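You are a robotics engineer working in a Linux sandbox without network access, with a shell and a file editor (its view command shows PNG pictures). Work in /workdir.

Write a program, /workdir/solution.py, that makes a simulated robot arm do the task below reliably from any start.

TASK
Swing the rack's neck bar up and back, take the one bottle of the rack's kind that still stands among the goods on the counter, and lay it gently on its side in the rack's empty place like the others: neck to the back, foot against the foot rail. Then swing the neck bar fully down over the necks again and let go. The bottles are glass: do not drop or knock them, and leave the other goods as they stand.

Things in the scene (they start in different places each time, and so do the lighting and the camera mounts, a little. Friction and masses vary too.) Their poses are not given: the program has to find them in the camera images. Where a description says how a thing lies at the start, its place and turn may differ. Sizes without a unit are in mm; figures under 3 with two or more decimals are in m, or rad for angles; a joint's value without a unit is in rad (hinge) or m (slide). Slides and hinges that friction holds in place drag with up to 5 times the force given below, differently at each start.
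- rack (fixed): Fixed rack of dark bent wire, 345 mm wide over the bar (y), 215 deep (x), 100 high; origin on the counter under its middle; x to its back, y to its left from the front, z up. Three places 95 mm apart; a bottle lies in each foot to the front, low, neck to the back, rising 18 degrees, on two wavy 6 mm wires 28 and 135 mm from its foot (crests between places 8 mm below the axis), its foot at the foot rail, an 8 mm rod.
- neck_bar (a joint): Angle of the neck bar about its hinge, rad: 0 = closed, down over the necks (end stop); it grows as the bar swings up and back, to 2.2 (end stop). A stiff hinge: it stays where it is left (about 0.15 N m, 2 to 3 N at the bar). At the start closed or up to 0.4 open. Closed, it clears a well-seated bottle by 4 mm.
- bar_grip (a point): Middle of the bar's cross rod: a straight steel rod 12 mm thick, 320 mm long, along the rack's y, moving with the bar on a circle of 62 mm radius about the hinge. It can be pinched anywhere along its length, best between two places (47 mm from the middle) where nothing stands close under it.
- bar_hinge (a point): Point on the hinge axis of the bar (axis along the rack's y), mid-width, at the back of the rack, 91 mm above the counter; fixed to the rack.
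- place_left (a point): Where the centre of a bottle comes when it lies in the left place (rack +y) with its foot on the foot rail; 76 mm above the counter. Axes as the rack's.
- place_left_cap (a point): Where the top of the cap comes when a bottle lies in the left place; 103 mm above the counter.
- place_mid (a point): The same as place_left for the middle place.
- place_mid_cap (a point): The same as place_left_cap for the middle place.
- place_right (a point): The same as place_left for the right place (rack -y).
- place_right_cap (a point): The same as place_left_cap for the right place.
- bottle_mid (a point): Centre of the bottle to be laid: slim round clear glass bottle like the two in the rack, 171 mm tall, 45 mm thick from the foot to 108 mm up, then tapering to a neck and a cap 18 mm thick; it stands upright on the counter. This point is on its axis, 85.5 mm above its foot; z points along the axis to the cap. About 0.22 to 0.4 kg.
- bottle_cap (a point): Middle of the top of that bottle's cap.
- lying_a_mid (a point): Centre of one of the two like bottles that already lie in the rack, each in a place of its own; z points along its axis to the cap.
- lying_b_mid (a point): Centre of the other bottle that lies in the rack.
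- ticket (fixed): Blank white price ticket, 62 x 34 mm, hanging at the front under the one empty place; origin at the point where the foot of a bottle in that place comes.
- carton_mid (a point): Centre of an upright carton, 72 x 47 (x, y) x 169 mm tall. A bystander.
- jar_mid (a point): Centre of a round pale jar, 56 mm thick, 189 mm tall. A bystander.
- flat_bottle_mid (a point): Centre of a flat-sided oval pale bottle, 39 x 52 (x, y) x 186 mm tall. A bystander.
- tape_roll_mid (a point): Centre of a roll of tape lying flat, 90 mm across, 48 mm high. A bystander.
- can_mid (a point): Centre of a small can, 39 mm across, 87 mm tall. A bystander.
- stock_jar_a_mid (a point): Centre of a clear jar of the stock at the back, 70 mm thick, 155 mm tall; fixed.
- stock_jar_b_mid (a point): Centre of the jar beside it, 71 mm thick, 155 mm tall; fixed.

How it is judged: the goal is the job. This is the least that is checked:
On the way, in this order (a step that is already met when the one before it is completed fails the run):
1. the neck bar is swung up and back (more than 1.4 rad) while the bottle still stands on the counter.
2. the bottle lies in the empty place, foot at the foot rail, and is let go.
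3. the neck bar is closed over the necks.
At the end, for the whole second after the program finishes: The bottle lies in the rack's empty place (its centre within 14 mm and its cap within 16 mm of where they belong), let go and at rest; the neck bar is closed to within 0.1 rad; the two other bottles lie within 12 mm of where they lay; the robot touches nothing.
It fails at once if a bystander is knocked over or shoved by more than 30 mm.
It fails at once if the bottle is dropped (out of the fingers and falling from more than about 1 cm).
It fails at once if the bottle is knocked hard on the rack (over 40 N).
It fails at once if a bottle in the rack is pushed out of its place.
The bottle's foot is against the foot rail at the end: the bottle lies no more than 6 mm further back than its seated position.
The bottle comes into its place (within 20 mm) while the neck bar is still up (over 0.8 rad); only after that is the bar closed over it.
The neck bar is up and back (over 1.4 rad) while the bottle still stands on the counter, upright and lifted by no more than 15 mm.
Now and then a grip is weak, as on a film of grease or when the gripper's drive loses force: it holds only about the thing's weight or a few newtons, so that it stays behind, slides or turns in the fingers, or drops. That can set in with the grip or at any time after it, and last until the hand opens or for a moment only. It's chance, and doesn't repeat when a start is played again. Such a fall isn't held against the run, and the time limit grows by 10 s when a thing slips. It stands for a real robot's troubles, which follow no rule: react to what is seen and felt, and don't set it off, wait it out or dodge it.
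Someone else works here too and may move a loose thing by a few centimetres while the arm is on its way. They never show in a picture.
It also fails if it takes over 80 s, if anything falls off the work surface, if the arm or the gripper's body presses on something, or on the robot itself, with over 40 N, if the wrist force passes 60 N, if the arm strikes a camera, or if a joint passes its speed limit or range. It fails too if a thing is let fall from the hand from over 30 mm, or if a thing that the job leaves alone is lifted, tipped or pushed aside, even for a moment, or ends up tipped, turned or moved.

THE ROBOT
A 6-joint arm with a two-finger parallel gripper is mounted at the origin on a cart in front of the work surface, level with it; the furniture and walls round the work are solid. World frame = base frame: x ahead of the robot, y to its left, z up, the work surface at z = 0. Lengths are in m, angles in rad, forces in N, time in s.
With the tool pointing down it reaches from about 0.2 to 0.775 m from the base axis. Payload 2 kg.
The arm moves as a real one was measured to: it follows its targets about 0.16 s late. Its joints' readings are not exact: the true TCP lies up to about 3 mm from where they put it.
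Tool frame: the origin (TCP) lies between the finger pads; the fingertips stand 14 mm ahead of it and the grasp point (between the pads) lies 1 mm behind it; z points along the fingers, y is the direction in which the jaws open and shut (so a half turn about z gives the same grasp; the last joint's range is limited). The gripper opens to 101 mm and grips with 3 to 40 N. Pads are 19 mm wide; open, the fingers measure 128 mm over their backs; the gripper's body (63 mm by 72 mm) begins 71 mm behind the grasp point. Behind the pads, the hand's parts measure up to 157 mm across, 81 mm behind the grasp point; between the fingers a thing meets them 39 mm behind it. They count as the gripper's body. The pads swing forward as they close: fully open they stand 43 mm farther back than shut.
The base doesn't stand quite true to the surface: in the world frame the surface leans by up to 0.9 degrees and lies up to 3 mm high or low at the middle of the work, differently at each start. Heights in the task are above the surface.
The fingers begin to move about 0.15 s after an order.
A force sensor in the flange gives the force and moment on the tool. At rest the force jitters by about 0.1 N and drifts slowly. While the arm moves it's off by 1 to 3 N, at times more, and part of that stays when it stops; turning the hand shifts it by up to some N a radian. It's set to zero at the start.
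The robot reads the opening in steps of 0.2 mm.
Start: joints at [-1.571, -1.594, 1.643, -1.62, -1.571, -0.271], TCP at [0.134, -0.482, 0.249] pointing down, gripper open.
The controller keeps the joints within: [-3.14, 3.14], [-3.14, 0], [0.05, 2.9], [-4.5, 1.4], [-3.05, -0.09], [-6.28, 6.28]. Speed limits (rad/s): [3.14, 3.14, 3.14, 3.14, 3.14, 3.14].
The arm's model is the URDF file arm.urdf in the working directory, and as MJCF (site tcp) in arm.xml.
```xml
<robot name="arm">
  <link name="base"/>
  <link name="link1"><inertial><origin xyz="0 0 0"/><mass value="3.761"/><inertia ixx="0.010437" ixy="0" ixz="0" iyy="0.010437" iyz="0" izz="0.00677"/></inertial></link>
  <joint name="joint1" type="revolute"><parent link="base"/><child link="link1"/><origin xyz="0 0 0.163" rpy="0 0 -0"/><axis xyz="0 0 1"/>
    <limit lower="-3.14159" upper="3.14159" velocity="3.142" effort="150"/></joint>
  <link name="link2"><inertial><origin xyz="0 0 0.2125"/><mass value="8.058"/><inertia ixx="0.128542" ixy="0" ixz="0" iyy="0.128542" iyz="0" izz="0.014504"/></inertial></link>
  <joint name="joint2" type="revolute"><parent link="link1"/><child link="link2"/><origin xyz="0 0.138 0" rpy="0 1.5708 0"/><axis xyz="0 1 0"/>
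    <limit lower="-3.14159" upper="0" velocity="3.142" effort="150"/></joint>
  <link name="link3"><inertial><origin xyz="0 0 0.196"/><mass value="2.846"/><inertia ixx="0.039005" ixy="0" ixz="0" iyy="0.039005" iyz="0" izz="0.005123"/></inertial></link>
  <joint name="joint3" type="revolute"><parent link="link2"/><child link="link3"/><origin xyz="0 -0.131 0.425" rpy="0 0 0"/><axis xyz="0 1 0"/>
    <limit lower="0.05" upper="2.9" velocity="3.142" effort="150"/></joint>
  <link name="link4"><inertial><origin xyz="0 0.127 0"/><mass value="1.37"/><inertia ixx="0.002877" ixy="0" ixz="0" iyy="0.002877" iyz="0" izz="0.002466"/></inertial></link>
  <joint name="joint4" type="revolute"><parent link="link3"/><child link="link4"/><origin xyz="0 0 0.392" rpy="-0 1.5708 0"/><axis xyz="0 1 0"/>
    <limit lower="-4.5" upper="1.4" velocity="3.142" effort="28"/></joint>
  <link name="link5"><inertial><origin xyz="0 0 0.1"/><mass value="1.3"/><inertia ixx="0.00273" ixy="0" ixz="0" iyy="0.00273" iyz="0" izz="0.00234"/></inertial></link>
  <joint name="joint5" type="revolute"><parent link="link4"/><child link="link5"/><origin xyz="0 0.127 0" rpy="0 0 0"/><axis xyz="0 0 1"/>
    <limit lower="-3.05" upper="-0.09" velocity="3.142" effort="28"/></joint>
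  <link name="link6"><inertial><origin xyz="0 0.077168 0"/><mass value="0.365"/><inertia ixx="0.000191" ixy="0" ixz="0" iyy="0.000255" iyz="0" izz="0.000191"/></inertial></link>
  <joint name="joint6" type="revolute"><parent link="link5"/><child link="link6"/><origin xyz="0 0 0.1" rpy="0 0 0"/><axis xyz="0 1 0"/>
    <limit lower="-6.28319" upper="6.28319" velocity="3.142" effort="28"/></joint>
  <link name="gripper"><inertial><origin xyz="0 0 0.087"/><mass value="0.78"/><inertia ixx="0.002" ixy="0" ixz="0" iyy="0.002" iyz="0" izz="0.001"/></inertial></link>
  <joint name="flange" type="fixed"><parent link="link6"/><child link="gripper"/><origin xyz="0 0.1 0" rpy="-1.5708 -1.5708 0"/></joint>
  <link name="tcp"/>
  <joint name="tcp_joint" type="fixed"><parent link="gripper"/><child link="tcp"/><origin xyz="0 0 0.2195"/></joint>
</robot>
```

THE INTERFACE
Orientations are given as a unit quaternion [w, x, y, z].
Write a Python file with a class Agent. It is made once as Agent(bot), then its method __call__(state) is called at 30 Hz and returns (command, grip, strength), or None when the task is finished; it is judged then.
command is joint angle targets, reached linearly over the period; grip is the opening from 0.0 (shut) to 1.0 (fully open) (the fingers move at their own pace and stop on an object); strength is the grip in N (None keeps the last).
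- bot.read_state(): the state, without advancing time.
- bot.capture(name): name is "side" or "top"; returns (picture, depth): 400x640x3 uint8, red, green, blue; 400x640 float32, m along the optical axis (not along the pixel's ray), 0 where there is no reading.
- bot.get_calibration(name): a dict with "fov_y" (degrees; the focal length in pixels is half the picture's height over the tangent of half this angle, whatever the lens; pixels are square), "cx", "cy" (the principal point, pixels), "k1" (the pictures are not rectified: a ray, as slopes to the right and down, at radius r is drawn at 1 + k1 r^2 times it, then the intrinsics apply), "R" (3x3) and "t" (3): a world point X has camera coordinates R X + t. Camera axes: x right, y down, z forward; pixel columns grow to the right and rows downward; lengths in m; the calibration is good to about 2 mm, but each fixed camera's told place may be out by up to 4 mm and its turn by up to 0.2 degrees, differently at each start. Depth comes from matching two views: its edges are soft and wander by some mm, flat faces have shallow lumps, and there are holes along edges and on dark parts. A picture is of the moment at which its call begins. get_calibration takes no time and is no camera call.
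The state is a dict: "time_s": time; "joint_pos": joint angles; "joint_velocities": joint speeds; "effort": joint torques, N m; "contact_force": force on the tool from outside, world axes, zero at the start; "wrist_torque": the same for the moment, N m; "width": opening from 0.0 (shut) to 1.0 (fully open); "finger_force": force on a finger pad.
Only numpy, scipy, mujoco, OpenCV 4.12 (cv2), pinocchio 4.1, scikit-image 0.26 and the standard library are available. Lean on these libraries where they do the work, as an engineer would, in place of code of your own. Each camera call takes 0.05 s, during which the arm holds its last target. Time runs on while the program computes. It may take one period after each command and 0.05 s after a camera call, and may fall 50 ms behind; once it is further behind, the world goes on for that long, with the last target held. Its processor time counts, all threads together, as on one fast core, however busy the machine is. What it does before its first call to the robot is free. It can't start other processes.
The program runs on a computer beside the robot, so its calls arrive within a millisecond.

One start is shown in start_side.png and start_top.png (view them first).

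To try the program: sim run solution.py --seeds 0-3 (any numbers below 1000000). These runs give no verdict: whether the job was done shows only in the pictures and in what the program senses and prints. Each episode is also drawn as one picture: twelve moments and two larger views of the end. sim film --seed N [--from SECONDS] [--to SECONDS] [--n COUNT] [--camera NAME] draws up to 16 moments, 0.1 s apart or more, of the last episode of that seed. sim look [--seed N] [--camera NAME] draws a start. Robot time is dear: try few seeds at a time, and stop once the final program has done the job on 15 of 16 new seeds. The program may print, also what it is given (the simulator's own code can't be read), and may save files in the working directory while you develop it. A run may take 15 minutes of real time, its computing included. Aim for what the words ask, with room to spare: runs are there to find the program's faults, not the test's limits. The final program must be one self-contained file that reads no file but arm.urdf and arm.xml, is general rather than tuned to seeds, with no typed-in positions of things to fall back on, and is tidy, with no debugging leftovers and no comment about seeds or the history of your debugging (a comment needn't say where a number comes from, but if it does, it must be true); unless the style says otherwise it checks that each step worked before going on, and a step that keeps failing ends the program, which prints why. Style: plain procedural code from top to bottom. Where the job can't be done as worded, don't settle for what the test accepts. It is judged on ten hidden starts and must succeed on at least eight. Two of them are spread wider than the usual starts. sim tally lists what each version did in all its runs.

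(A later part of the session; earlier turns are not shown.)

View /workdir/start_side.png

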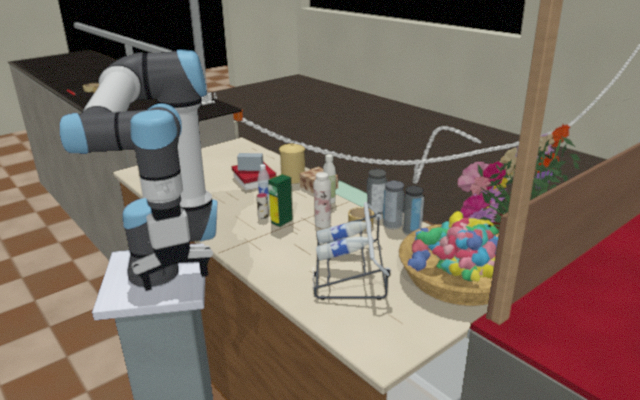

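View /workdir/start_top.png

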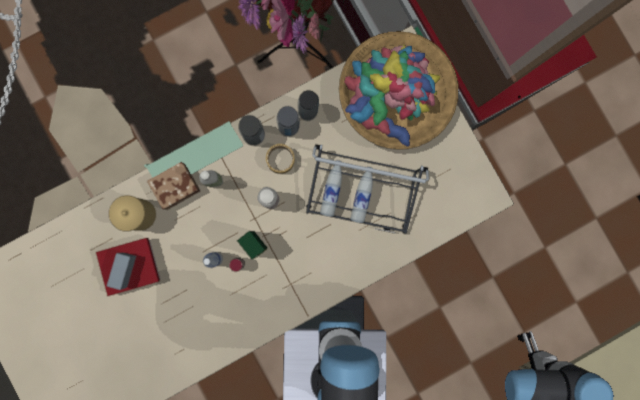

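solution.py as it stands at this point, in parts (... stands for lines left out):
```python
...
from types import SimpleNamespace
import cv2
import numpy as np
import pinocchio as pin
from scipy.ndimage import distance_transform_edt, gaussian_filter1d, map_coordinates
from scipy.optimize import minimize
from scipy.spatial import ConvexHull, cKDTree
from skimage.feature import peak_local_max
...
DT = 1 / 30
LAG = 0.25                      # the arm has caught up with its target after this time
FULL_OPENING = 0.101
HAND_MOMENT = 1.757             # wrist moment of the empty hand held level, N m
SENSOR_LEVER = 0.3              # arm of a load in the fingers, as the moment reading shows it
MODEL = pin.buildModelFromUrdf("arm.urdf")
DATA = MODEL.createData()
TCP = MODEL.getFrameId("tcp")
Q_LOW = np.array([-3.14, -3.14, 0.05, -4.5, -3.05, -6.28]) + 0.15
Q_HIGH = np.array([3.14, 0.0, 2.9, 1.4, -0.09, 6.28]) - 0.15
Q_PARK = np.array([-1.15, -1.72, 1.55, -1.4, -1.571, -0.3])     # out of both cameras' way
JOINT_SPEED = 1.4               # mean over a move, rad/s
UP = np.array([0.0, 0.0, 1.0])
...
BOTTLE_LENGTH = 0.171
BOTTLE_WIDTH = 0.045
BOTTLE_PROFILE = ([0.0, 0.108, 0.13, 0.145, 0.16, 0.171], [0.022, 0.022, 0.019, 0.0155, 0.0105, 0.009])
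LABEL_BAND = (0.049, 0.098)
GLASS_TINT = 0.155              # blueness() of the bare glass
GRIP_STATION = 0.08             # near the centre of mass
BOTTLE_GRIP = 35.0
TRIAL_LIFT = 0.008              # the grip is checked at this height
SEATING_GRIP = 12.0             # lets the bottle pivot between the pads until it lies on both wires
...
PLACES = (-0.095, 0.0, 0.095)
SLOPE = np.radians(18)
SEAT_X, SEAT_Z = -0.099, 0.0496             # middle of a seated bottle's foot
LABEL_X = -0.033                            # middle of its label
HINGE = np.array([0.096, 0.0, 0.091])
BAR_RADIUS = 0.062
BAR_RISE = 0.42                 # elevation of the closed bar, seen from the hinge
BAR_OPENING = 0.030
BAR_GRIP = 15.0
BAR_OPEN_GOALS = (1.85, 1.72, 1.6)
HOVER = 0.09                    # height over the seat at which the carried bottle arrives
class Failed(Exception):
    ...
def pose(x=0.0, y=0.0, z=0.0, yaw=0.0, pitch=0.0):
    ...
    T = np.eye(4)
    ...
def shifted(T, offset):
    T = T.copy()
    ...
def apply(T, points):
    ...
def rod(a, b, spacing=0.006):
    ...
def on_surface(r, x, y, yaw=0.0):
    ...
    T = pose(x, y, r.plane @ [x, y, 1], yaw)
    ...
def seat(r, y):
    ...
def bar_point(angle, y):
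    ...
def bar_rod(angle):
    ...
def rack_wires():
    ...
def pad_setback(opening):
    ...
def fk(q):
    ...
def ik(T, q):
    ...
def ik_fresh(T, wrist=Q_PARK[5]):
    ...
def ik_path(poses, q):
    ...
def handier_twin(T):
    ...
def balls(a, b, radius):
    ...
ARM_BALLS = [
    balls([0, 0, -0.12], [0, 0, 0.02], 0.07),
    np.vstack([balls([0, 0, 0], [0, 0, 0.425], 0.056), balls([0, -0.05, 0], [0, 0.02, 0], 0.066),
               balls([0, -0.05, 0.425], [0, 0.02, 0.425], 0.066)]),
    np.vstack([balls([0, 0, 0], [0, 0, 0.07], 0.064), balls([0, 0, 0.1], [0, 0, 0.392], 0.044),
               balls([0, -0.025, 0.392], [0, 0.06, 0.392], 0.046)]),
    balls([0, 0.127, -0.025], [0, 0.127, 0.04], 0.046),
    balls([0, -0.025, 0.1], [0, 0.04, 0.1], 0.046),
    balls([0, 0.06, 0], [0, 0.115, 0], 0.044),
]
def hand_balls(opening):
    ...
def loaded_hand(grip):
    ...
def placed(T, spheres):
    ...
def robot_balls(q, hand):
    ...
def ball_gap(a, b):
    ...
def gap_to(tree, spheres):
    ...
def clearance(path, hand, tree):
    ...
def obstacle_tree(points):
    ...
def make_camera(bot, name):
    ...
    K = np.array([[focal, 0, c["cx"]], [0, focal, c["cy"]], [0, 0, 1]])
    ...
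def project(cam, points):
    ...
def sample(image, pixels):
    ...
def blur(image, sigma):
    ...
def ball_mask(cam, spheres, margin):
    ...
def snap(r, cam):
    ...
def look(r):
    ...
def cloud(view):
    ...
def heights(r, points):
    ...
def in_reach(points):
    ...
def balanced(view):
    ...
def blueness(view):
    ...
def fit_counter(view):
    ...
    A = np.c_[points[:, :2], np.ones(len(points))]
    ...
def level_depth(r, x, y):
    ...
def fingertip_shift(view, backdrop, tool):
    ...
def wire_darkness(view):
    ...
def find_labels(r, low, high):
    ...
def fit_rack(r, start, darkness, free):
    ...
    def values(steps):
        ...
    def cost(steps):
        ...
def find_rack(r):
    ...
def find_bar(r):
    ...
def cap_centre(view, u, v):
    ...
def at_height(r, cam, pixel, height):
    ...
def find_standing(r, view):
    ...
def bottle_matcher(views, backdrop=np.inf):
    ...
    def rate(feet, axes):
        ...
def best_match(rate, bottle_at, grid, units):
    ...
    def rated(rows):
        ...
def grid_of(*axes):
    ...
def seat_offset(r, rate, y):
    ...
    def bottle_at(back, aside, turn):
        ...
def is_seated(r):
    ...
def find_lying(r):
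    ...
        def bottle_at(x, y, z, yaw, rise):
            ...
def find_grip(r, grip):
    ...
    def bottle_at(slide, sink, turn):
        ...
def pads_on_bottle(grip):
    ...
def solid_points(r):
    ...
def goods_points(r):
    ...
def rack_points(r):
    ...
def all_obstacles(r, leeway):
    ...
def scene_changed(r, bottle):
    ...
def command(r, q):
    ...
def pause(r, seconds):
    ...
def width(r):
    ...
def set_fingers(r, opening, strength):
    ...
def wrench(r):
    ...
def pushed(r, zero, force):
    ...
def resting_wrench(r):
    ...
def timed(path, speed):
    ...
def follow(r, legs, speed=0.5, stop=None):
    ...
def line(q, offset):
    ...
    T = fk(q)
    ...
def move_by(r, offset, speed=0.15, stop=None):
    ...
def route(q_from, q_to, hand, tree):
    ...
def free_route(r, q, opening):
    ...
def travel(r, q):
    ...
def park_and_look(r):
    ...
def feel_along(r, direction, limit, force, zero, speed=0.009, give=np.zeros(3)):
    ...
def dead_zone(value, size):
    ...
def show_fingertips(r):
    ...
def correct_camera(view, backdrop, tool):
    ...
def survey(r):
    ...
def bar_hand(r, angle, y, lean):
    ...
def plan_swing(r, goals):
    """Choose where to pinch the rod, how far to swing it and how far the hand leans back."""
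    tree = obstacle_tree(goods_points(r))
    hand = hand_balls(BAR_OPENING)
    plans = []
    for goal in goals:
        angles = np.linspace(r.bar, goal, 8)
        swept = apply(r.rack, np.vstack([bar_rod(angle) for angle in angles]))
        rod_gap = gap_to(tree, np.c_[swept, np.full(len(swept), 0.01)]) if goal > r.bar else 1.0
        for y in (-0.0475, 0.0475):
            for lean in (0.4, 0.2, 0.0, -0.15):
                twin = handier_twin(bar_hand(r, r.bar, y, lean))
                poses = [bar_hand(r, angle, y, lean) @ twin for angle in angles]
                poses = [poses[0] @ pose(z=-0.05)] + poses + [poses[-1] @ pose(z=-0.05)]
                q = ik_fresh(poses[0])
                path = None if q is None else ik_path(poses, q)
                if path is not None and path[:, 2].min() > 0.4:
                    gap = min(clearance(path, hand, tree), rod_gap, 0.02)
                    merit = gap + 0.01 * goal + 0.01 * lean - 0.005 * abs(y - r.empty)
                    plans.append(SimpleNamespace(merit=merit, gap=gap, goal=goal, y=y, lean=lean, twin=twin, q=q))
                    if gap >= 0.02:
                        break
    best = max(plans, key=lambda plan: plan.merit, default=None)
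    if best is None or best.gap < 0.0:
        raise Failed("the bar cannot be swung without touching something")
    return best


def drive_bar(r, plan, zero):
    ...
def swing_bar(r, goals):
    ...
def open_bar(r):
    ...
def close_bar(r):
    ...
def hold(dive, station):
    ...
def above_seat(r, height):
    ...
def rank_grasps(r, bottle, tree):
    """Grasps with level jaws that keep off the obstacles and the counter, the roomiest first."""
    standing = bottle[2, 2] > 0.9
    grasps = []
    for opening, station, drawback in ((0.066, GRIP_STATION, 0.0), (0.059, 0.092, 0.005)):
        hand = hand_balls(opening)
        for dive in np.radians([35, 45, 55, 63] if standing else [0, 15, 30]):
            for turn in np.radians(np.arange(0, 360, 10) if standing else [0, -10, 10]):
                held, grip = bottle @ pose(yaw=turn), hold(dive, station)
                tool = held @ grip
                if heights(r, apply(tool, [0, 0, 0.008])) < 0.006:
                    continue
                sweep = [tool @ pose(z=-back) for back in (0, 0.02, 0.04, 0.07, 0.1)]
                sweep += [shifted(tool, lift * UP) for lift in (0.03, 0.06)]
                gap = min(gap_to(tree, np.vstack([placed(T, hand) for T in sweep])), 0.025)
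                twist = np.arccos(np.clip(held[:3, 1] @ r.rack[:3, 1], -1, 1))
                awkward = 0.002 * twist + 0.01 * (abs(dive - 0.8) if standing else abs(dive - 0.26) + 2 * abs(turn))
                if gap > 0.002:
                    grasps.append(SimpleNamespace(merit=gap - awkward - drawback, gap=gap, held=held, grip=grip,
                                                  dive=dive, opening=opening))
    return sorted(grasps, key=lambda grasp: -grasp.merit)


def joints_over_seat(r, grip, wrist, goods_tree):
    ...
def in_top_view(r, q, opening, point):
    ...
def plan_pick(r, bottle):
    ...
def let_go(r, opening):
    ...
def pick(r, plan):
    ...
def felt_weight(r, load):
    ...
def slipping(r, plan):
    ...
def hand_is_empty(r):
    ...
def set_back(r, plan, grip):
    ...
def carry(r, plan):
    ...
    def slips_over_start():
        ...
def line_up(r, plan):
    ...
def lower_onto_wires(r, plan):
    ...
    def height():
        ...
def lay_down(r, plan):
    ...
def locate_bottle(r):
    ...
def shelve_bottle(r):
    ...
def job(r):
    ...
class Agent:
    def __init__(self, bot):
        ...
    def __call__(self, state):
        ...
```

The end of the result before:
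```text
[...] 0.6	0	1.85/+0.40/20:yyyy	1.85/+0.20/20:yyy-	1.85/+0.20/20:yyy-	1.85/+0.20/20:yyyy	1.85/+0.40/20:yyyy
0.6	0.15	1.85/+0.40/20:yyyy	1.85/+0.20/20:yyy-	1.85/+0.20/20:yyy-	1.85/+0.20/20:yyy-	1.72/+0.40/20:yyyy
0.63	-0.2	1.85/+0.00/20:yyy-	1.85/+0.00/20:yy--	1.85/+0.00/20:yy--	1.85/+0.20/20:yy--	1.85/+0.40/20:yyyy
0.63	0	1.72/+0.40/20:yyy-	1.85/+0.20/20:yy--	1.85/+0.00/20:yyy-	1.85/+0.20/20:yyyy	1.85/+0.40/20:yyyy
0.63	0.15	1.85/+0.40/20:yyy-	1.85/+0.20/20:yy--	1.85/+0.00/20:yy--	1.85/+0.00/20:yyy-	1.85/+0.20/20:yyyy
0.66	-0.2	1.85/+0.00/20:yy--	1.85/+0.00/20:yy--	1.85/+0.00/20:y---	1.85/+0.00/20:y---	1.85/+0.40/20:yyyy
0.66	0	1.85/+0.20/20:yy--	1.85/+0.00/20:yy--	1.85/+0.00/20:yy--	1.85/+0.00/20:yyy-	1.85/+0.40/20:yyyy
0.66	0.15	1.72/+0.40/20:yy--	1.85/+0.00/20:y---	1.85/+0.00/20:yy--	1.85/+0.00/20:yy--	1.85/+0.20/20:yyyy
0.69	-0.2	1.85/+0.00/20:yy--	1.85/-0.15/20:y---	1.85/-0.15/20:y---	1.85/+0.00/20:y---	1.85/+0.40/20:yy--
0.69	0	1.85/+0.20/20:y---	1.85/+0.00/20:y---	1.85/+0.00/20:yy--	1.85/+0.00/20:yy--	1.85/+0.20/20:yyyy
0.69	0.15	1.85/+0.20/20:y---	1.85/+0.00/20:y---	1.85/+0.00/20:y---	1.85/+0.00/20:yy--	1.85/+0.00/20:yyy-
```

```bash
cd /workdir; python3 - <<'E'
exec(open('ed.py').read())
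rep("[35, 45, 55, 63] if standing","[25, 35, 45, 55, 63] if standing")
rep("merit = gap + 0.01 * goal + 0.01 * lean - 0.005 * abs(y - r.empty)","askew = max(BAR_RISE + max(goal, r.bar) - np.pi / 2 - lean, 0.4)\n                    merit = gap + 0.01 * goal - 0.02 * askew - 0.005 * abs(y - r.empty)")
save()
E
sed -n '1,70p;455,2000p' solution.py; awk 'length>118' solution.py; wc -l solution.py
```

```text
"""Open the rack's neck bar, lay the standing bottle in the empty place, close the bar.

The job is the generator job() at the end of the file. Every function that moves the
arm is a generator that yields one command per control period. `r` is the record of
what the robot knows: its state, its last command, the cameras and the scene.
Lengths are in m, angles in rad, poses are 4x4 matrices in the world frame.
"""
from types import SimpleNamespace

import cv2
import numpy as np
import pinocchio as pin
from scipy.ndimage import distance_transform_edt, gaussian_filter1d, map_coordinates
from scipy.optimize import minimize
from scipy.spatial import ConvexHull, cKDTree
from skimage.feature import peak_local_max

cv2.setNumThreads(1)

# ---------------------------------------------------------------- robot
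DT = 1 / 30
LAG = 0.25                      # the arm has caught up with its target after this time
FULL_OPENING = 0.101
HAND_MOMENT = 1.757             # wrist moment of the empty hand held level, N m
SENSOR_LEVER = 0.3              # arm of a load in the fingers, as the moment reading shows it
MODEL = pin.buildModelFromUrdf("arm.urdf")
DATA = MODEL.createData()
TCP = MODEL.getFrameId("tcp")
Q_LOW = np.array([-3.14, -3.14, 0.05, -4.5, -3.05, -6.28]) + 0.15
Q_HIGH = np.array([3.14, 0.0, 2.9, 1.4, -0.09, 6.28]) - 0.15
Q_PARK = np.array([-1.15, -1.72, 1.55, -1.4, -1.571, -0.3])     # out of both cameras' way
JOINT_SPEED = 1.4               # mean over a move, rad/s
UP = np.array([0.0, 0.0, 1.0])

# ---------------------------------------------------------------- bottle (from its foot)
BOTTLE_LENGTH = 0.171
BOTTLE_WIDTH = 0.045
BOTTLE_PROFILE = ([0.0, 0.108, 0.13, 0.145, 0.16, 0.171], [0.022, 0.022, 0.019, 0.0155, 0.0105, 0.009])
LABEL_BAND = (0.049, 0.098)
GLASS_TINT = 0.155              # blueness() of the bare glass
GRIP_STATION = 0.08             # near the centre of mass
BOTTLE_GRIP = 35.0
TRIAL_LIFT = 0.008              # the grip is checked at this height
SEATING_GRIP = 12.0             # lets the bottle pivot between the pads until it lies on both wires

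# ---------------------------------------------------------------- rack (in its own frame)
PLACES = (-0.095, 0.0, 0.095)
SLOPE = np.radians(18)
SEAT_X, SEAT_Z = -0.099, 0.0496             # middle of a seated bottle's foot
LABEL_X = -0.033                            # middle of its label
HINGE = np.array([0.096, 0.0, 0.091])
BAR_RADIUS = 0.062
BAR_RISE = 0.42                 # elevation of the closed bar, seen from the hinge
BAR_OPENING = 0.030
BAR_GRIP = 15.0
BAR_OPEN_GOALS = (1.85, 1.72, 1.6)
HOVER = 0.09                    # height over the seat at which the carried bottle arrives


class Failed(Exception):
    """A step cannot be completed; the message says why."""


# ================================================================ geometry
def pose(x=0.0, y=0.0, z=0.0, yaw=0.0, pitch=0.0):
    """A translation, then a turn about z, then a turn about the new y."""
    T = np.eye(4)
    T[:3, :3] = pin.rpy.rpyToMatrix(0.0, float(pitch), float(yaw))
    T[:3, 3] = x, y, z
    return T
    spot = cv2.resize((blur(grey, 1.5) - blur(grey, 2.5))[v - 3:v + 4, u - 3:u + 4], None, fx=10, fy=10,
                      interpolation=cv2.INTER_CUBIC)
    row, column = np.unravel_index(blur(spot, 5).argmax(), spot.shape)
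    return np.array([u - 3.45 + column / 10, v - 3.45 + row / 10])


def at_height(r, cam, pixel, height):
    """The point at a given height above the counter on the ray of a pixel."""
    ray = np.array([sample(cam.rays[..., k], pixel[None])[0] for k in range(3)], float)
    return cam.eye + ray * (height - heights(r, cam.eye)) / (heights(r, cam.eye + ray) - heights(r, cam.eye))


def find_standing(r, view):
    """Frame of the standing bottle (a small white cap on a bluish shoulder) in a top view, or None."""
    points = cloud(view)
    peak = cv2.dilate(np.where(view.valid, heights(r, points), 0).astype(np.float32), np.ones((7, 7)))
    grey, blue = balanced(view).mean(2), blueness(view)
    spots = (blur(grey, 1.5) - blur(grey, 3.0)) * ((peak > 0.145) & (peak < 0.19) & (blue > 0.07) & ~view.robot)
    around = np.linspace(0, 2 * np.pi, 24, endpoint=False)
    best, best_score = None, 0.12
    for v, u in peak_local_max(spots, min_distance=4, threshold_abs=0.06):
        cap = at_height(r, view.cam, np.array([u, v], float), BOTTLE_LENGTH)
        shoulder = project(view.cam, cap + np.c_[0.017 * np.cos(around), 0.017 * np.sin(around), around * 0 - 0.075])
        score = np.median(sample(blue, shoulder)) - 10 * max(0.0, abs(peak[v, u] - 0.168) - 0.01)
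        if in_reach(cap) and np.median(sample(grey, shoulder)) < 0.85 * grey[v, u] and score > best_score:
            best, best_score = (u, v), score
    if best is None:
        return None
    cap = at_height(r, view.cam, cap_centre(view, *best), BOTTLE_LENGTH)
    foot = cap - BOTTLE_LENGTH * on_surface(r, 0, 0)[:3, 2]
    return on_surface(r, foot[0], foot[1])


def bottle_matcher(views, backdrop=np.inf):
    """A function that rates how well bottles with given feet and axes explain the views.

    Glass that the depth shows more than `backdrop` behind the bottle is taken for another bottle.
    """
    layers = []
    for view in views:
        blue = blur(blueness(view), 0.6)
        nearest = distance_transform_edt(view.depth == 0, return_distances=False, return_indices=True)
        layers.append(np.dstack([np.clip((blue - 0.02) / 0.1, 0, 1), np.clip((blue - 0.17) / 0.08, 0, 1),
                                 ~ball_mask(view.cam, view.body, 0.002),
                                 view.depth[tuple(nearest)] * view.cam.depth_scale]).astype(np.float32))
    s = np.linspace(0.006, 0.165, 24)
    size = np.interp(s, *BOTTLE_PROFILE)
    ends = np.linspace(-0.7, 0.7, 5)
    # Probes as (along the axis, across it, towards the camera): spine, inner rim, outer rim.
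    spine = np.c_[s, 0 * s, size]
    inner = np.vstack([np.c_[s, k * (size - 0.004), 0.5 * size] for k in (-1, 1)]
                      + [np.c_[0 * ends + 0.002, 0.022 * ends, 0 * ends],
                         np.c_[0 * ends + 0.168, 0.006 * ends, 0 * ends]])
    outer = np.vstack([np.c_[s, k * (size + 0.004), 0 * s] for k in (-1, 1)]
                      + [np.c_[0 * ends - 0.009, 0.022 * ends, 0 * ends],
                         np.c_[0 * ends + 0.178, 0.009 * ends, 0 * ends]])
    probes = np.vstack([spine, inner, outer])
    glass_sign = np.repeat([1, 1, -1], [len(spine), len(inner), len(outer)])
    in_band = (probes[:, 0] > LABEL_BAND[0]) & (probes[:, 0] < LABEL_BAND[1])
    label_sign = np.where(in_band, 1, -1) * (glass_sign > 0)

    def rate(feet, axes):
        score = 0
        for view, layer in zip(views, layers):
            across = np.cross(axes, view.cam.eye - feet)
            across /= np.linalg.norm(across, axis=1, keepdims=True)
            points = feet[:, None] + probes @ np.stack([axes, across, np.cross(across, axes)], axis=1)
            pixels = project(view.cam, points).astype(np.float32)
            glass, label, seen, depth = np.moveaxis(cv2.remap(layer, pixels, None, cv2.INTER_LINEAR), 2, 0)
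            behind = depth - (points - view.cam.eye) @ view.cam.R[2]
            near = np.clip((backdrop - behind) / 0.04 + 0.5, 0, 1)
            solid = (np.clip(1.5 - np.abs(behind) / 0.015, -0.5, 1) * seen)[:, :len(spine)]
            colour = ((2 * glass * near - 1) * glass_sign + (2 * label * near - 1) * label_sign) * seen
            score = score + colour.mean(1) / 1.6 + 0.5 * solid.mean(1)
        return score / 1.5

    return rate


def best_match(rate, bottle_at, grid, units):
    """Search a grid, then polish: the parameters of the best bottle_at(parameters), and their rating."""
    def rated(rows):
        frames = np.array([bottle_at(*row) for row in rows])
        return rate(frames[:, :3, 3], frames[:, :3, 2])

    start = grid[rated(grid).argmax()]
    best = minimize(lambda steps: -rated([start + steps * units])[0], np.zeros(len(units)), method="Nelder-Mead",
                    options=dict(initial_simplex=np.eye(len(units) + 1, len(units)), xatol=0.05, fatol=1e-3))
    return start + best.x * units, -best.fun


def grid_of(*axes):
    return np.stack(np.meshgrid(*axes), axis=-1).reshape(-1, len(axes))


def seat_offset(r, rate, y):
    """How far the bottle in the place at y lies (back, aside, turned) from its seat, and the rating."""
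    frame = seat(r, y)

    def bottle_at(back, aside, turn):
        return frame @ pose(y=aside, z=back) @ pose(yaw=np.pi / 2) @ pose(pitch=turn)

    return best_match(rate, bottle_at, grid_of(np.arange(-0.03, 0.031, 0.003), [0.0], [0.0]), [0.002, 0.002, 0.02])


def is_seated(r):
    """Whether the empty place now holds a bottle that lies like the other two."""
    rate = bottle_matcher(r.views[:1])
    fits = {y: seat_offset(r, rate, y) for y in PLACES}
    offset, rating = fits.pop(r.empty)
    if rating < 0.6 * min(other for _, other in fits.values()):
        return False
    back, aside, turn = offset - np.mean([other for other, _ in fits.values()], axis=0)
    print(f"bottle in the place: {back * 1000:+.1f} mm back, {aside * 1000:+.1f} mm aside, "
          f"turned {np.degrees(turn):+.1f} deg against the others")
    return -0.007 < back < 0.004 and abs(aside) < 0.006 and abs(turn) < 0.06


def find_lying(r):
    """Frame of a bottle that lies anywhere but in the two places filled from the start, or None."""
    rate = bottle_matcher(r.views[:1])
    taken = [apply(seat(r, y), [0, 0, np.mean(LABEL_BAND)]) for y in PLACES if y != r.empty]
    best, best_rating = None, 0.62
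    for label in find_labels(r, 0.01, 0.17):
        if min(np.linalg.norm((label - other)[:2]) for other in taken) < 0.025:
            continue

        def bottle_at(x, y, z, yaw, rise):
            return pose(*(label + [x, y, z - 0.017]), yaw, np.pi / 2 - rise) @ pose(z=-np.mean(LABEL_BAND))

        near = (-0.01, 0.0, 0.01)
        grid = grid_of(near, near, [0.0], np.radians(np.arange(0, 360, 8)), (-0.3, 0.0, 0.3))
        values, rating = best_match(rate, bottle_at, grid, [0.003, 0.003, 0.004, 0.04, 0.08])
        if rating > best_rating:
            best, best_rating = bottle_at(*values), rating
    if best is None:
        return None
    middle, axis = apply(best, [0, 0, GRIP_STATION]), best[:3, 2]
    from_seat = apply(np.linalg.inv(seat(r, r.empty)), middle)
    if heights(r, middle) < 0.036 and abs(axis[2]) < 0.2:
        flat = on_surface(r, *middle[:2], np.arctan2(axis[1], axis[0]))
        return flat @ pose(z=BOTTLE_WIDTH / 2, pitch=np.pi / 2) @ pose(z=-GRIP_STATION)
    if np.hypot(*from_seat[:2]) < 0.008 and axis @ seat(r, r.empty)[:3, 2] > 0.99:
        return seat(r, r.empty) @ pose(y=from_seat[1], z=from_seat[2] - GRIP_STATION)
    return best


def find_grip(r, grip):
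    """The grip as the cameras see it, in case the bottle has slid or turned between the pads."""
    views = [snap(r, cam) for cam in r.cameras]
    rate = bottle_matcher(views, 0.07)
    tool = fk(r.state["joint_pos"])
    expected = tool @ np.linalg.inv(grip)
    station = pads_on_bottle(grip)[2]

    def bottle_at(slide, sink, turn):
        return expected @ pose(z=station, pitch=turn) @ pose(x=sink, z=slide - station)

    grid = grid_of(np.arange(-0.09, 0.05, 0.007), (-0.008, 0.0, 0.008), np.radians(np.arange(-80, 81, 5)))
    (slide, sink, turn), rating = best_match(rate, bottle_at, grid, [0.003, 0.003, 0.04])
    unmoved = np.array([bottle_at(0.0, depth, 0.0) for depth in np.arange(-0.008, 0.011, 0.002)])
    gain = rating - rate(unmoved[:, :3, 3], unmoved[:, :3, 2]).max()
    if rating > 0.4 and gain > 0.09 and (abs(slide) > 0.005 or abs(turn) > 0.12):
        print(f"the bottle has slid {slide * 1000:+.0f} mm and turned {np.degrees(turn):+.0f} deg in the hand")
        return np.linalg.inv(bottle_at(slide, sink, turn)) @ tool
    return grip


def pads_on_bottle(grip):
    return apply(grip, [0, 0, -pad_setback(BOTTLE_WIDTH)])


def solid_points(r):
    """Everything that the top camera sees standing up from the counter."""
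    view = r.views[0]
    points = cloud(view)
    height = heights(r, points)
    solid = view.valid & (height > 0.018) & (height < 0.6) & (np.hypot(points[..., 0], points[..., 1]) < 1.05)
    solid &= cv2.blur(solid.astype(np.float32), (3, 3)) > 0.3
    return points[solid].astype(float)


def goods_points(r):
    """The solid points that are not part of the rack or of what lies in it."""
    points = solid_points(r)
    x, y, z = apply(np.linalg.inv(r.rack), points).T
    back = max(0.112, bar_point(r.bar, 0)[0] + 0.018)
    return points[~((x > -0.12) & (x < back) & (np.abs(y) < 0.187) & (z < 0.165))]


def rack_points(r):
    """The rack with its bar and the two bottles in it."""
    arms = [rod(HINGE + [0, y, 0], bar_point(r.bar, y)) for y in (-0.168, 0.168)]
    steel = apply(r.rack, np.vstack([rack_wires(), bar_rod(r.bar), *arms]) + 0.006 * UP)
    skin = [[-np.cos(a) * size, np.sin(a) * size, s] for s in np.linspace(0, BOTTLE_LENGTH, 30)
            for size in [np.interp(s, *BOTTLE_PROFILE)] for a in np.linspace(-1.5, 1.5, 9)]
    return np.vstack([steel] + [apply(seat(r, y), skin) for y in PLACES if y != r.empty])


def all_obstacles(r, leeway):
    """The rack and the goods, these widened by the leeway in case someone moves them meanwhile."""
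    goods = goods_points(r)[::2]
    moved = [goods + leeway * np.array([np.cos(a), np.sin(a), 0]) for a in np.arange(8) * np.pi / 4]
    return obstacle_tree(np.vstack([solid_points(r), rack_points(r), *moved]))


def scene_changed(r, bottle):
    """Whether the bottle, or anything else within reach, has moved since the last look()."""
    views = [snap(r, cam) for cam in r.cameras]
    standing = find_standing(r, views[0])
    if standing is not None and 0.006 < np.linalg.norm((standing - bottle)[:3, 3]) < 0.06:
        return True
    for before, now in zip(r.views, views):
        changed = np.zeros((400, 640), bool)
        for near, far in ((now, before), (before, now)):
            points = cloud(near)
            height = heights(r, points)
            changed |= in_reach(points) & (height > 0.04) & (height < 0.2) & (far.depth - near.depth > 0.05)
        changed &= now.valid & before.valid
        if cv2.erode(changed.astype(np.uint8), np.ones((3, 3))).sum() > 12:
            return True
    return False


# ================================================================ moving
def command(r, q):
    r.q = q
    yield q, r.opening / FULL_OPENING, r.strength


def pause(r, seconds):
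    for _ in range(round(seconds / DT)):
        yield from command(r, r.q)


def width(r):
    return r.state["width"] * FULL_OPENING


def set_fingers(r, opening, strength):
    """Order an opening and wait until the fingers have come to rest."""
    r.opening, r.strength = opening, strength
    yield from pause(r, 0.25)
    for _ in range(12):
        before = width(r)
        yield from pause(r, 0.1)
        if abs(width(r) - before) < 0.0005:
< truncated lines 318-528 >
...rn best


def drive_bar(r, plan, zero):
    """Take the pinched rod round its hinge, giving way radially. Goal 0 is felt for as the end stop."""
    closing = plan.goal == 0.0
    end = min(r.bar, 0.1) if closing else plan.goal
    count = int((0.5 + 1.3 * abs(end - r.bar)) / DT)
    angles = r.bar + (end - r.bar) * (1 - np.cos(np.linspace(0, np.pi, count))) / 2
    if closing:
        angles = np.concatenate([angles, np.arange(end, -0.35, -0.16 * DT)])
    offset, drags, limit = np.zeros(3), [], 32.0
    for i, angle in enumerate(angles):
        reached = angles[max(i - 5, 0)]
        outward = r.rack[:3, :3] @ (bar_point(reached, 0) - HINGE) / BAR_RADIUS
        felt = (wrench(r) - zero)[:3]
        drags.append(abs(felt @ np.cross(r.rack[:3, 1], outward)))
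        if i == count:
            limit = min(np.median(drags) + 7, 28.0)
        offset += 0.0004 * DT * dead_zone(felt @ outward, 2.0) * outward
        q = ik(shifted(bar_hand(r, angle, plan.y, plan.lean) @ plan.twin, offset), r.q)
        if q is None or drags[-1] > limit or np.linalg.norm(felt) > 38 or not 0.006 < width(r) < 0.022:
            yield from command(r, r.state["joint_pos"].copy())
            break
        yield from command(r, q)
    yield from pause(r, LAG)
    r.bar = max(float(reached), 0.0)
    print(f"bar swung to {reached:.2f} rad against {np.median(drags):.1f} N")


def swing_bar(r, goals):
    """Pinch the bar, swing it to one of the goal angles and let go."""
    plan = plan_swing(r, goals)
    r.opening, r.strength = BAR_OPENING, BAR_GRIP
    yield from travel(r, plan.q)
    zero = yield from resting_wrench(r)
    arrived = yield from move_by(r, 0.05 * fk(r.q)[:3, 2], 0.05, lambda: pushed(r, zero, 8))
    if arrived:
        yield from set_fingers(r, 0.0, BAR_GRIP)
    if arrived and 0.008 < width(r) < 0.02:
        yield from drive_bar(r, plan, zero)
    else:
        print("the fingers missed the bar")
    yield from set_fingers(r, BAR_OPENING - 0.004, BAR_GRIP)
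    yield from move_by(r, -0.05 * fk(r.q)[:3, 2])


def open_bar(r):
    for _ in range(4):
        yield from swing_bar(r, BAR_OPEN_GOALS)
        yield from park_and_look(r)
        print(f"bar seen at {r.bar:.2f} rad")
        if r.bar > 1.5:
            return
    raise Failed("the bar does not open")


def close_bar(r):
    """The bar counts as closed when the hand took it to the end stop and the cameras agree."""
    for _ in range(4):
        yield from swing_bar(r, (0.0,))
        felt = r.bar
        yield from park_and_look(r)
        print(f"bar seen at {r.bar:.2f} rad")
        if felt < 0.02 and r.bar < 0.14:
            return
    raise Failed("the bar does not close")


# ================================================================ taking the bottle
def hold(dive, station):
    """The tool's pose in the bottle's frame; `dive` slants the fingers towards the foot."""
    return pose(x=0.002, z=station, pitch=np.pi / 2 + dive) @ pose(z=pad_setback(BOTTLE_WIDTH))


def above_seat(r, height):
    """The bottle's frame over the empty place, its foot a little short of the rail."""
    return seat(r, r.empty) @ pose(x=-height, z=0.008)


def rank_grasps(r, bottle, tree):
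    """Grasps with level jaws that keep off the obstacles and the counter, the roomiest first."""
    standing = bottle[2, 2] > 0.9
    grasps = []
    for opening, station, drawback in ((0.066, GRIP_STATION, 0.0), (0.059, 0.092, 0.005)):
        hand = hand_balls(opening)
        for dive in np.radians([25, 35, 45, 55, 63] if standing else [0, 15, 30]):
            for turn in np.radians(np.arange(0, 360, 10) if standing else [0, -10, 10]):
                held, grip = bottle @ pose(yaw=turn), hold(dive, station)
                tool = held @ grip
                if heights(r, apply(tool, [0, 0, 0.008])) < 0.006:
                    continue
                sweep = [tool @ pose(z=-back) for back in (0, 0.02, 0.04, 0.07, 0.1)]
                sweep += [shifted(tool, lift * UP) for lift in (0.03, 0.06)]
                gap = min(gap_to(tree, np.vstack([placed(T, hand) for T in sweep])), 0.025)
                twist = np.arccos(np.clip(held[:3, 1] @ r.rack[:3, 1], -1, 1))
                awkward = 0.002 * twist + 0.01 * (abs(dive - 0.8) if standing else abs(dive - 0.26) + 2 * abs(turn))
                if gap > 0.002:
                    grasps.append(SimpleNamespace(merit=gap - awkward - drawback, gap=gap, held=held, grip=grip,
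                                                  dive=dive, opening=opening))
    return sorted(grasps, key=lambda grasp: -grasp.merit)


def joints_over_seat(r, grip, wrist, goods_tree):
    """Joint angles that hold the bottle over the place, if it can be laid down from there."""
    q = ik_fresh(above_seat(r, HOVER) @ grip, wrist)
    laid = above_seat(r, 0.0) @ grip
    descent = None if q is None else ik_path([laid, laid @ pose(z=-0.07)], q)
    hand = hand_balls(0.06)
    if descent is None or clearance(descent, hand, goods_tree) < 0.01:
        return None
    return q if gap_to(cKDTree(apply(r.rack, bar_rod(r.bar))), placed(laid, hand)) > 0.012 else None


def in_top_view(r, q, opening, point):
    body = np.vstack(robot_balls(q, hand_balls(opening)))
    return not sample(ball_mask(r.cameras[0], body, 0.03), project(r.cameras[0], point[None]))[0]


def plan_pick(r, bottle):
    """The best grasp from which the bottle can also be carried to its place and laid down."""
    goods = goods_points(r)
    x, y, z = apply(np.linalg.inv(bottle), goods).T
    goods = goods[(np.hypot(x, y) > 0.038) | (z < -0.015) | (z > BOTTLE_LENGTH + 0.015)]
    goods_tree = obstacle_tree(goods)
    tree = obstacle_tree(np.vstack([goods, rack_points(r)]))
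    best = None
    for plan in rank_grasps(r, bottle, tree):
        if best is not None and best.merit >= plan.merit:
            break
        plan.grip = plan.grip @ handier_twin(plan.held @ plan.grip)
        hand = hand_balls(plan.opening)
        q = ik_fresh(plan.held @ plan.grip)
        far = None if q is None else line(q, -0.135 * fk(q)[:3, 2])
        if far is None or clearance(far, hand, tree) < min(plan.gap, 0.02) - 0.002:
            continue
        near = line(q, -0.075 * fk(q)[:3, 2])
        if not in_top_view(r, near[-1], plan.opening, apply(bottle, [0, 0, 0.13])):
            plan.merit -= 0.008
        if best is not None and best.merit >= plan.merit:
            continue
        q_over = joints_over_seat(r, plan.grip, q[5], goods_tree)
        lifted = line(q, TRIAL_LIFT * UP)
        if q_over is None or lifted is None or route(lifted[-1], q_over, loaded_hand(plan.grip), tree) is None:
            continue
        plan.approach = free_route(r, far[-1], plan.opening)
        if plan.approach is not None:
            plan.wrist, plan.q_over, plan.tree, plan.goods_tree = q[5], q_over, tree, goods_tree
            best = plan
    if best is None:
        raise Failed("there is no room to take the bottle")
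    print(f"grasp heading {np.degrees(np.arctan2(-best.held[0, 1], best.held[1, 1])):.0f} deg, "
          f"diving {np.degrees(best.dive):.0f} deg, with {best.gap * 1000:.0f} mm to spare")
    return best


def let_go(r, opening):
    yield from set_fingers(r, opening, 10.0)
    yield from move_by(r, -0.07 * fk(r.q)[:3, 2])


def pick(r, plan):
    """Take the bottle and lift it a little. False, with the hand clear again, if that fails."""
    r.opening, r.strength = plan.opening, BOTTLE_GRIP
    yield from follow(r, plan.approach)
    inward = fk(r.q)[:3, 2]
    for distance, speed in ((0.06, 0.15), (0.075, 0.08)):
        if scene_changed(r, plan.held):
            print("something has been moved; looking again")
            return False
        zero = yield from resting_wrench(r)
        if not (yield from move_by(r, distance * inward, speed, lambda: pushed(r, zero, 6))):
            print("the hand met something on its way in")
            yield from move_by(r, -0.05 * inward)
            return False
    zero = yield from resting_wrench(r)
    yield from set_fingers(r, 0.0, BOTTLE_GRIP)
    plan.width = width(r)
    if abs(plan.width - BOTTLE_WIDTH) > 0.006:
        print("the fingers missed the bottle")
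        yield from let_go(r, plan.opening)
        return False
    yield from move_by(r, TRIAL_LIFT * UP, 0.04)
    weight = felt_weight(r, (yield from resting_wrench(r)) - zero)
    print(f"lifted {weight:.1f} N, pads press with {r.state['finger_force']:.0f} N")
    if weight < 1.8 or slipping(r, plan):
        print("the grip does not hold; gripping again")
        yield from move_by(r, (0.001 - TRIAL_LIFT) * UP, 0.04)
        yield from let_go(r, plan.opening)
        return False
    return True


def felt_weight(r, load):
    """The weight in the fingers; the moment measures it best unless the hand points straight down."""
    arm = SENSOR_LEVER * np.cross(fk(r.q)[:3, 2], -UP)
    return (load[3:] @ arm - 0.004 * load[2]) / (arm @ arm + 0.004)


def slipping(r, plan):
    return abs(width(r) - plan.width) > 0.002 or r.state["finger_force"] < 0.5 * BOTTLE_GRIP


def hand_is_empty(r):
    return width(r) < 0.01 or r.state["finger_force"] < 0.2


# ================================================================ laying it down
def set_back(r, plan, grip):
    """Lower the bottle where it was taken until it rests, and let go."""
    height = (fk(r.q) - plan.held @ grip)[2, 3]
    # The bottle may have slid through the pads as far as the station that is as thick as their opening.
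    stations, radii = np.array(BOTTLE_PROFILE)[:, :0:-1]
    slid = max(np.interp(width(r) / 2, radii, stations) - pads_on_bottle(grip)[2], 0.0) + 0.012
    if height > slid:
        yield from move_by(r, (slid - height) * UP, 0.15, lambda: hand_is_empty(r))
    if not hand_is_empty(r):
        zero = yield from resting_wrench(r)
        yield from feel_along(r, -UP, min(height, slid) + 0.006, 3.0, zero, speed=0.02)
        yield from let_go(r, plan.opening)


def carry(r, plan):
    """Lift the bottle out and turn it over its place. If it slips on the way up: set it back, False."""
    legs = route(r.q, plan.q_over, loaded_hand(plan.grip), plan.tree)
    if legs is None:
        raise Failed("there is no clear way to carry the bottle")
    start = fk(r.q)[:3, 3]

    def slips_over_start():
        return np.linalg.norm((fk(r.q)[:3, 3] - start)[:2]) < 0.002 and slipping(r, plan)

    if (yield from follow(r, legs, 0.33, slips_over_start)):
        return True
    print("the bottle slips as it is lifted; setting it back")
    yield from set_back(r, plan, plan.grip)
    return False


def line_up(r, plan):
    """Make up for any shift of the bottle in the hand. False if it is lost or had to be set back."""
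    if hand_is_empty(r):
        print("the bottle has slipped out of the hand")
        return False
    grip = find_grip(r, plan.grip)
    if grip is plan.grip:
        return True
    on_the_body = 0.045 < pads_on_bottle(grip)[2] < 0.115
    q = joints_over_seat(r, grip, r.q[5], plan.goods_tree) if on_the_body else None
    if q is not None:
        yield from follow(r, [np.linspace(r.q, q, 8)], 0.15)
        plan.grip, plan.q_over = grip, q
        return True
    q = ik_fresh(shifted(plan.held @ grip, 0.03 * UP), plan.wrist)
    legs = None if q is None else route(r.q, q, loaded_hand(grip), plan.tree)
    if legs is None:
        raise Failed("the bottle hangs so in the hand that it can be neither laid nor set back")
    print("it cannot be laid like this; setting it back")
    yield from follow(r, legs, 0.33)
    yield from set_back(r, plan, grip)
    return False


def lower_onto_wires(r, plan):
    """Lower the bottle until both wires bear it. The wrench of the free bottle, or None if they do not."""
    down, aside = seat(r, r.empty)[:3, :2].T

    def height():
        return (seat(r, r.empty) @ plan.grip - fk(r.q))[:3, 3] @ down

    zero = yield from resting_wrench(r)
    if not (yield from move_by(r, (height() - 0.017) * down, 0.08, lambda: pushed(r, zero, 5))):
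        yield from move_by(r, -0.015 * down)
    zero = yield from resting_wrench(r)
    if (yield from feel_along(r, down, height() + 0.013, 2.5, zero, give=aside)):
        r.strength = SEATING_GRIP
        yield from feel_along(r, down, height() + 0.013, 6.0, zero, give=aside)
        if height() < 0.02:
            return zero
    return None


def lay_down(r, plan):
    """Lay the bottle on the wires, slide its foot up to the rail, hand its weight over and let go."""
    down, aside, back = seat(r, r.empty)[:3, :3].T
    for _ in range(3):
        if not (yield from line_up(r, plan)):
            return
        zero = yield from lower_onto_wires(r, plan)
        if zero is not None:
            yield from move_by(r, -0.0025 * down)
            at_rail = yield from feel_along(r, -back, 0.026, 4.5, zero)
            print("the foot is at the rail" if at_rail else "the foot rail was not felt")
            yield from move_by(r, 0.0004 * back)
            yield from feel_along(r, down, 0.015, 5.5, zero, give=aside)
            yield from let_go(r, 0.06)
            return
        print("the wires were not felt where they should be; lifting again")
        r.strength = BOTTLE_GRIP
        yield from move_by(r, (fk(plan.q_over) - fk(r.q))[:3, 3])
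    raise Failed("the bottle does not come to rest on the wires")


def locate_bottle(r):
    for _ in range(3):
        bottle = find_standing(r, r.views[0])
        if bottle is None:
            bottle = find_lying(r)
        if bottle is not None:
            return bottle
        yield from pause(r, 0.5)
        look(r)
    raise Failed("the bottle is not in view")


def shelve_bottle(r):
    """Take the bottle from wherever it is and lay it down until the cameras show it seated."""
    for _ in range(7):
        plan = plan_pick(r, (yield from locate_bottle(r)))
        if (yield from pick(r, plan)) and (yield from carry(r, plan)):
            yield from lay_down(r, plan)
        yield from park_and_look(r)
        if is_seated(r):
            return
    raise Failed("the bottle could not be seated in the rack")


# ================================================================ the job
def job(r):
    yield from survey(r)
    yield from open_bar(r)
    yield from shelve_bottle(r)
    yield from close_bar(r)
    if not is_seated(r):
        raise Failed("the bar is closed, but the bottle no longer lies like the others")
    print("done")


class Agent:
    def __init__(self, bot):
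        state = bot.read_state()
        self.r = SimpleNamespace(bot=bot, state=state, q=state["joint_pos"].copy(), opening=FULL_OPENING,
                                 strength=BAR_GRIP, cameras=[make_camera(bot, name) for name in ("top", "side")])
        self.steps = job(self.r)

    def __call__(self, state):
        self.r.state = state
        try:
            return next(self.steps, None)
        except Failed as reason:
            print(f"stopped: {reason}")
            return None
1263 solution.py
```

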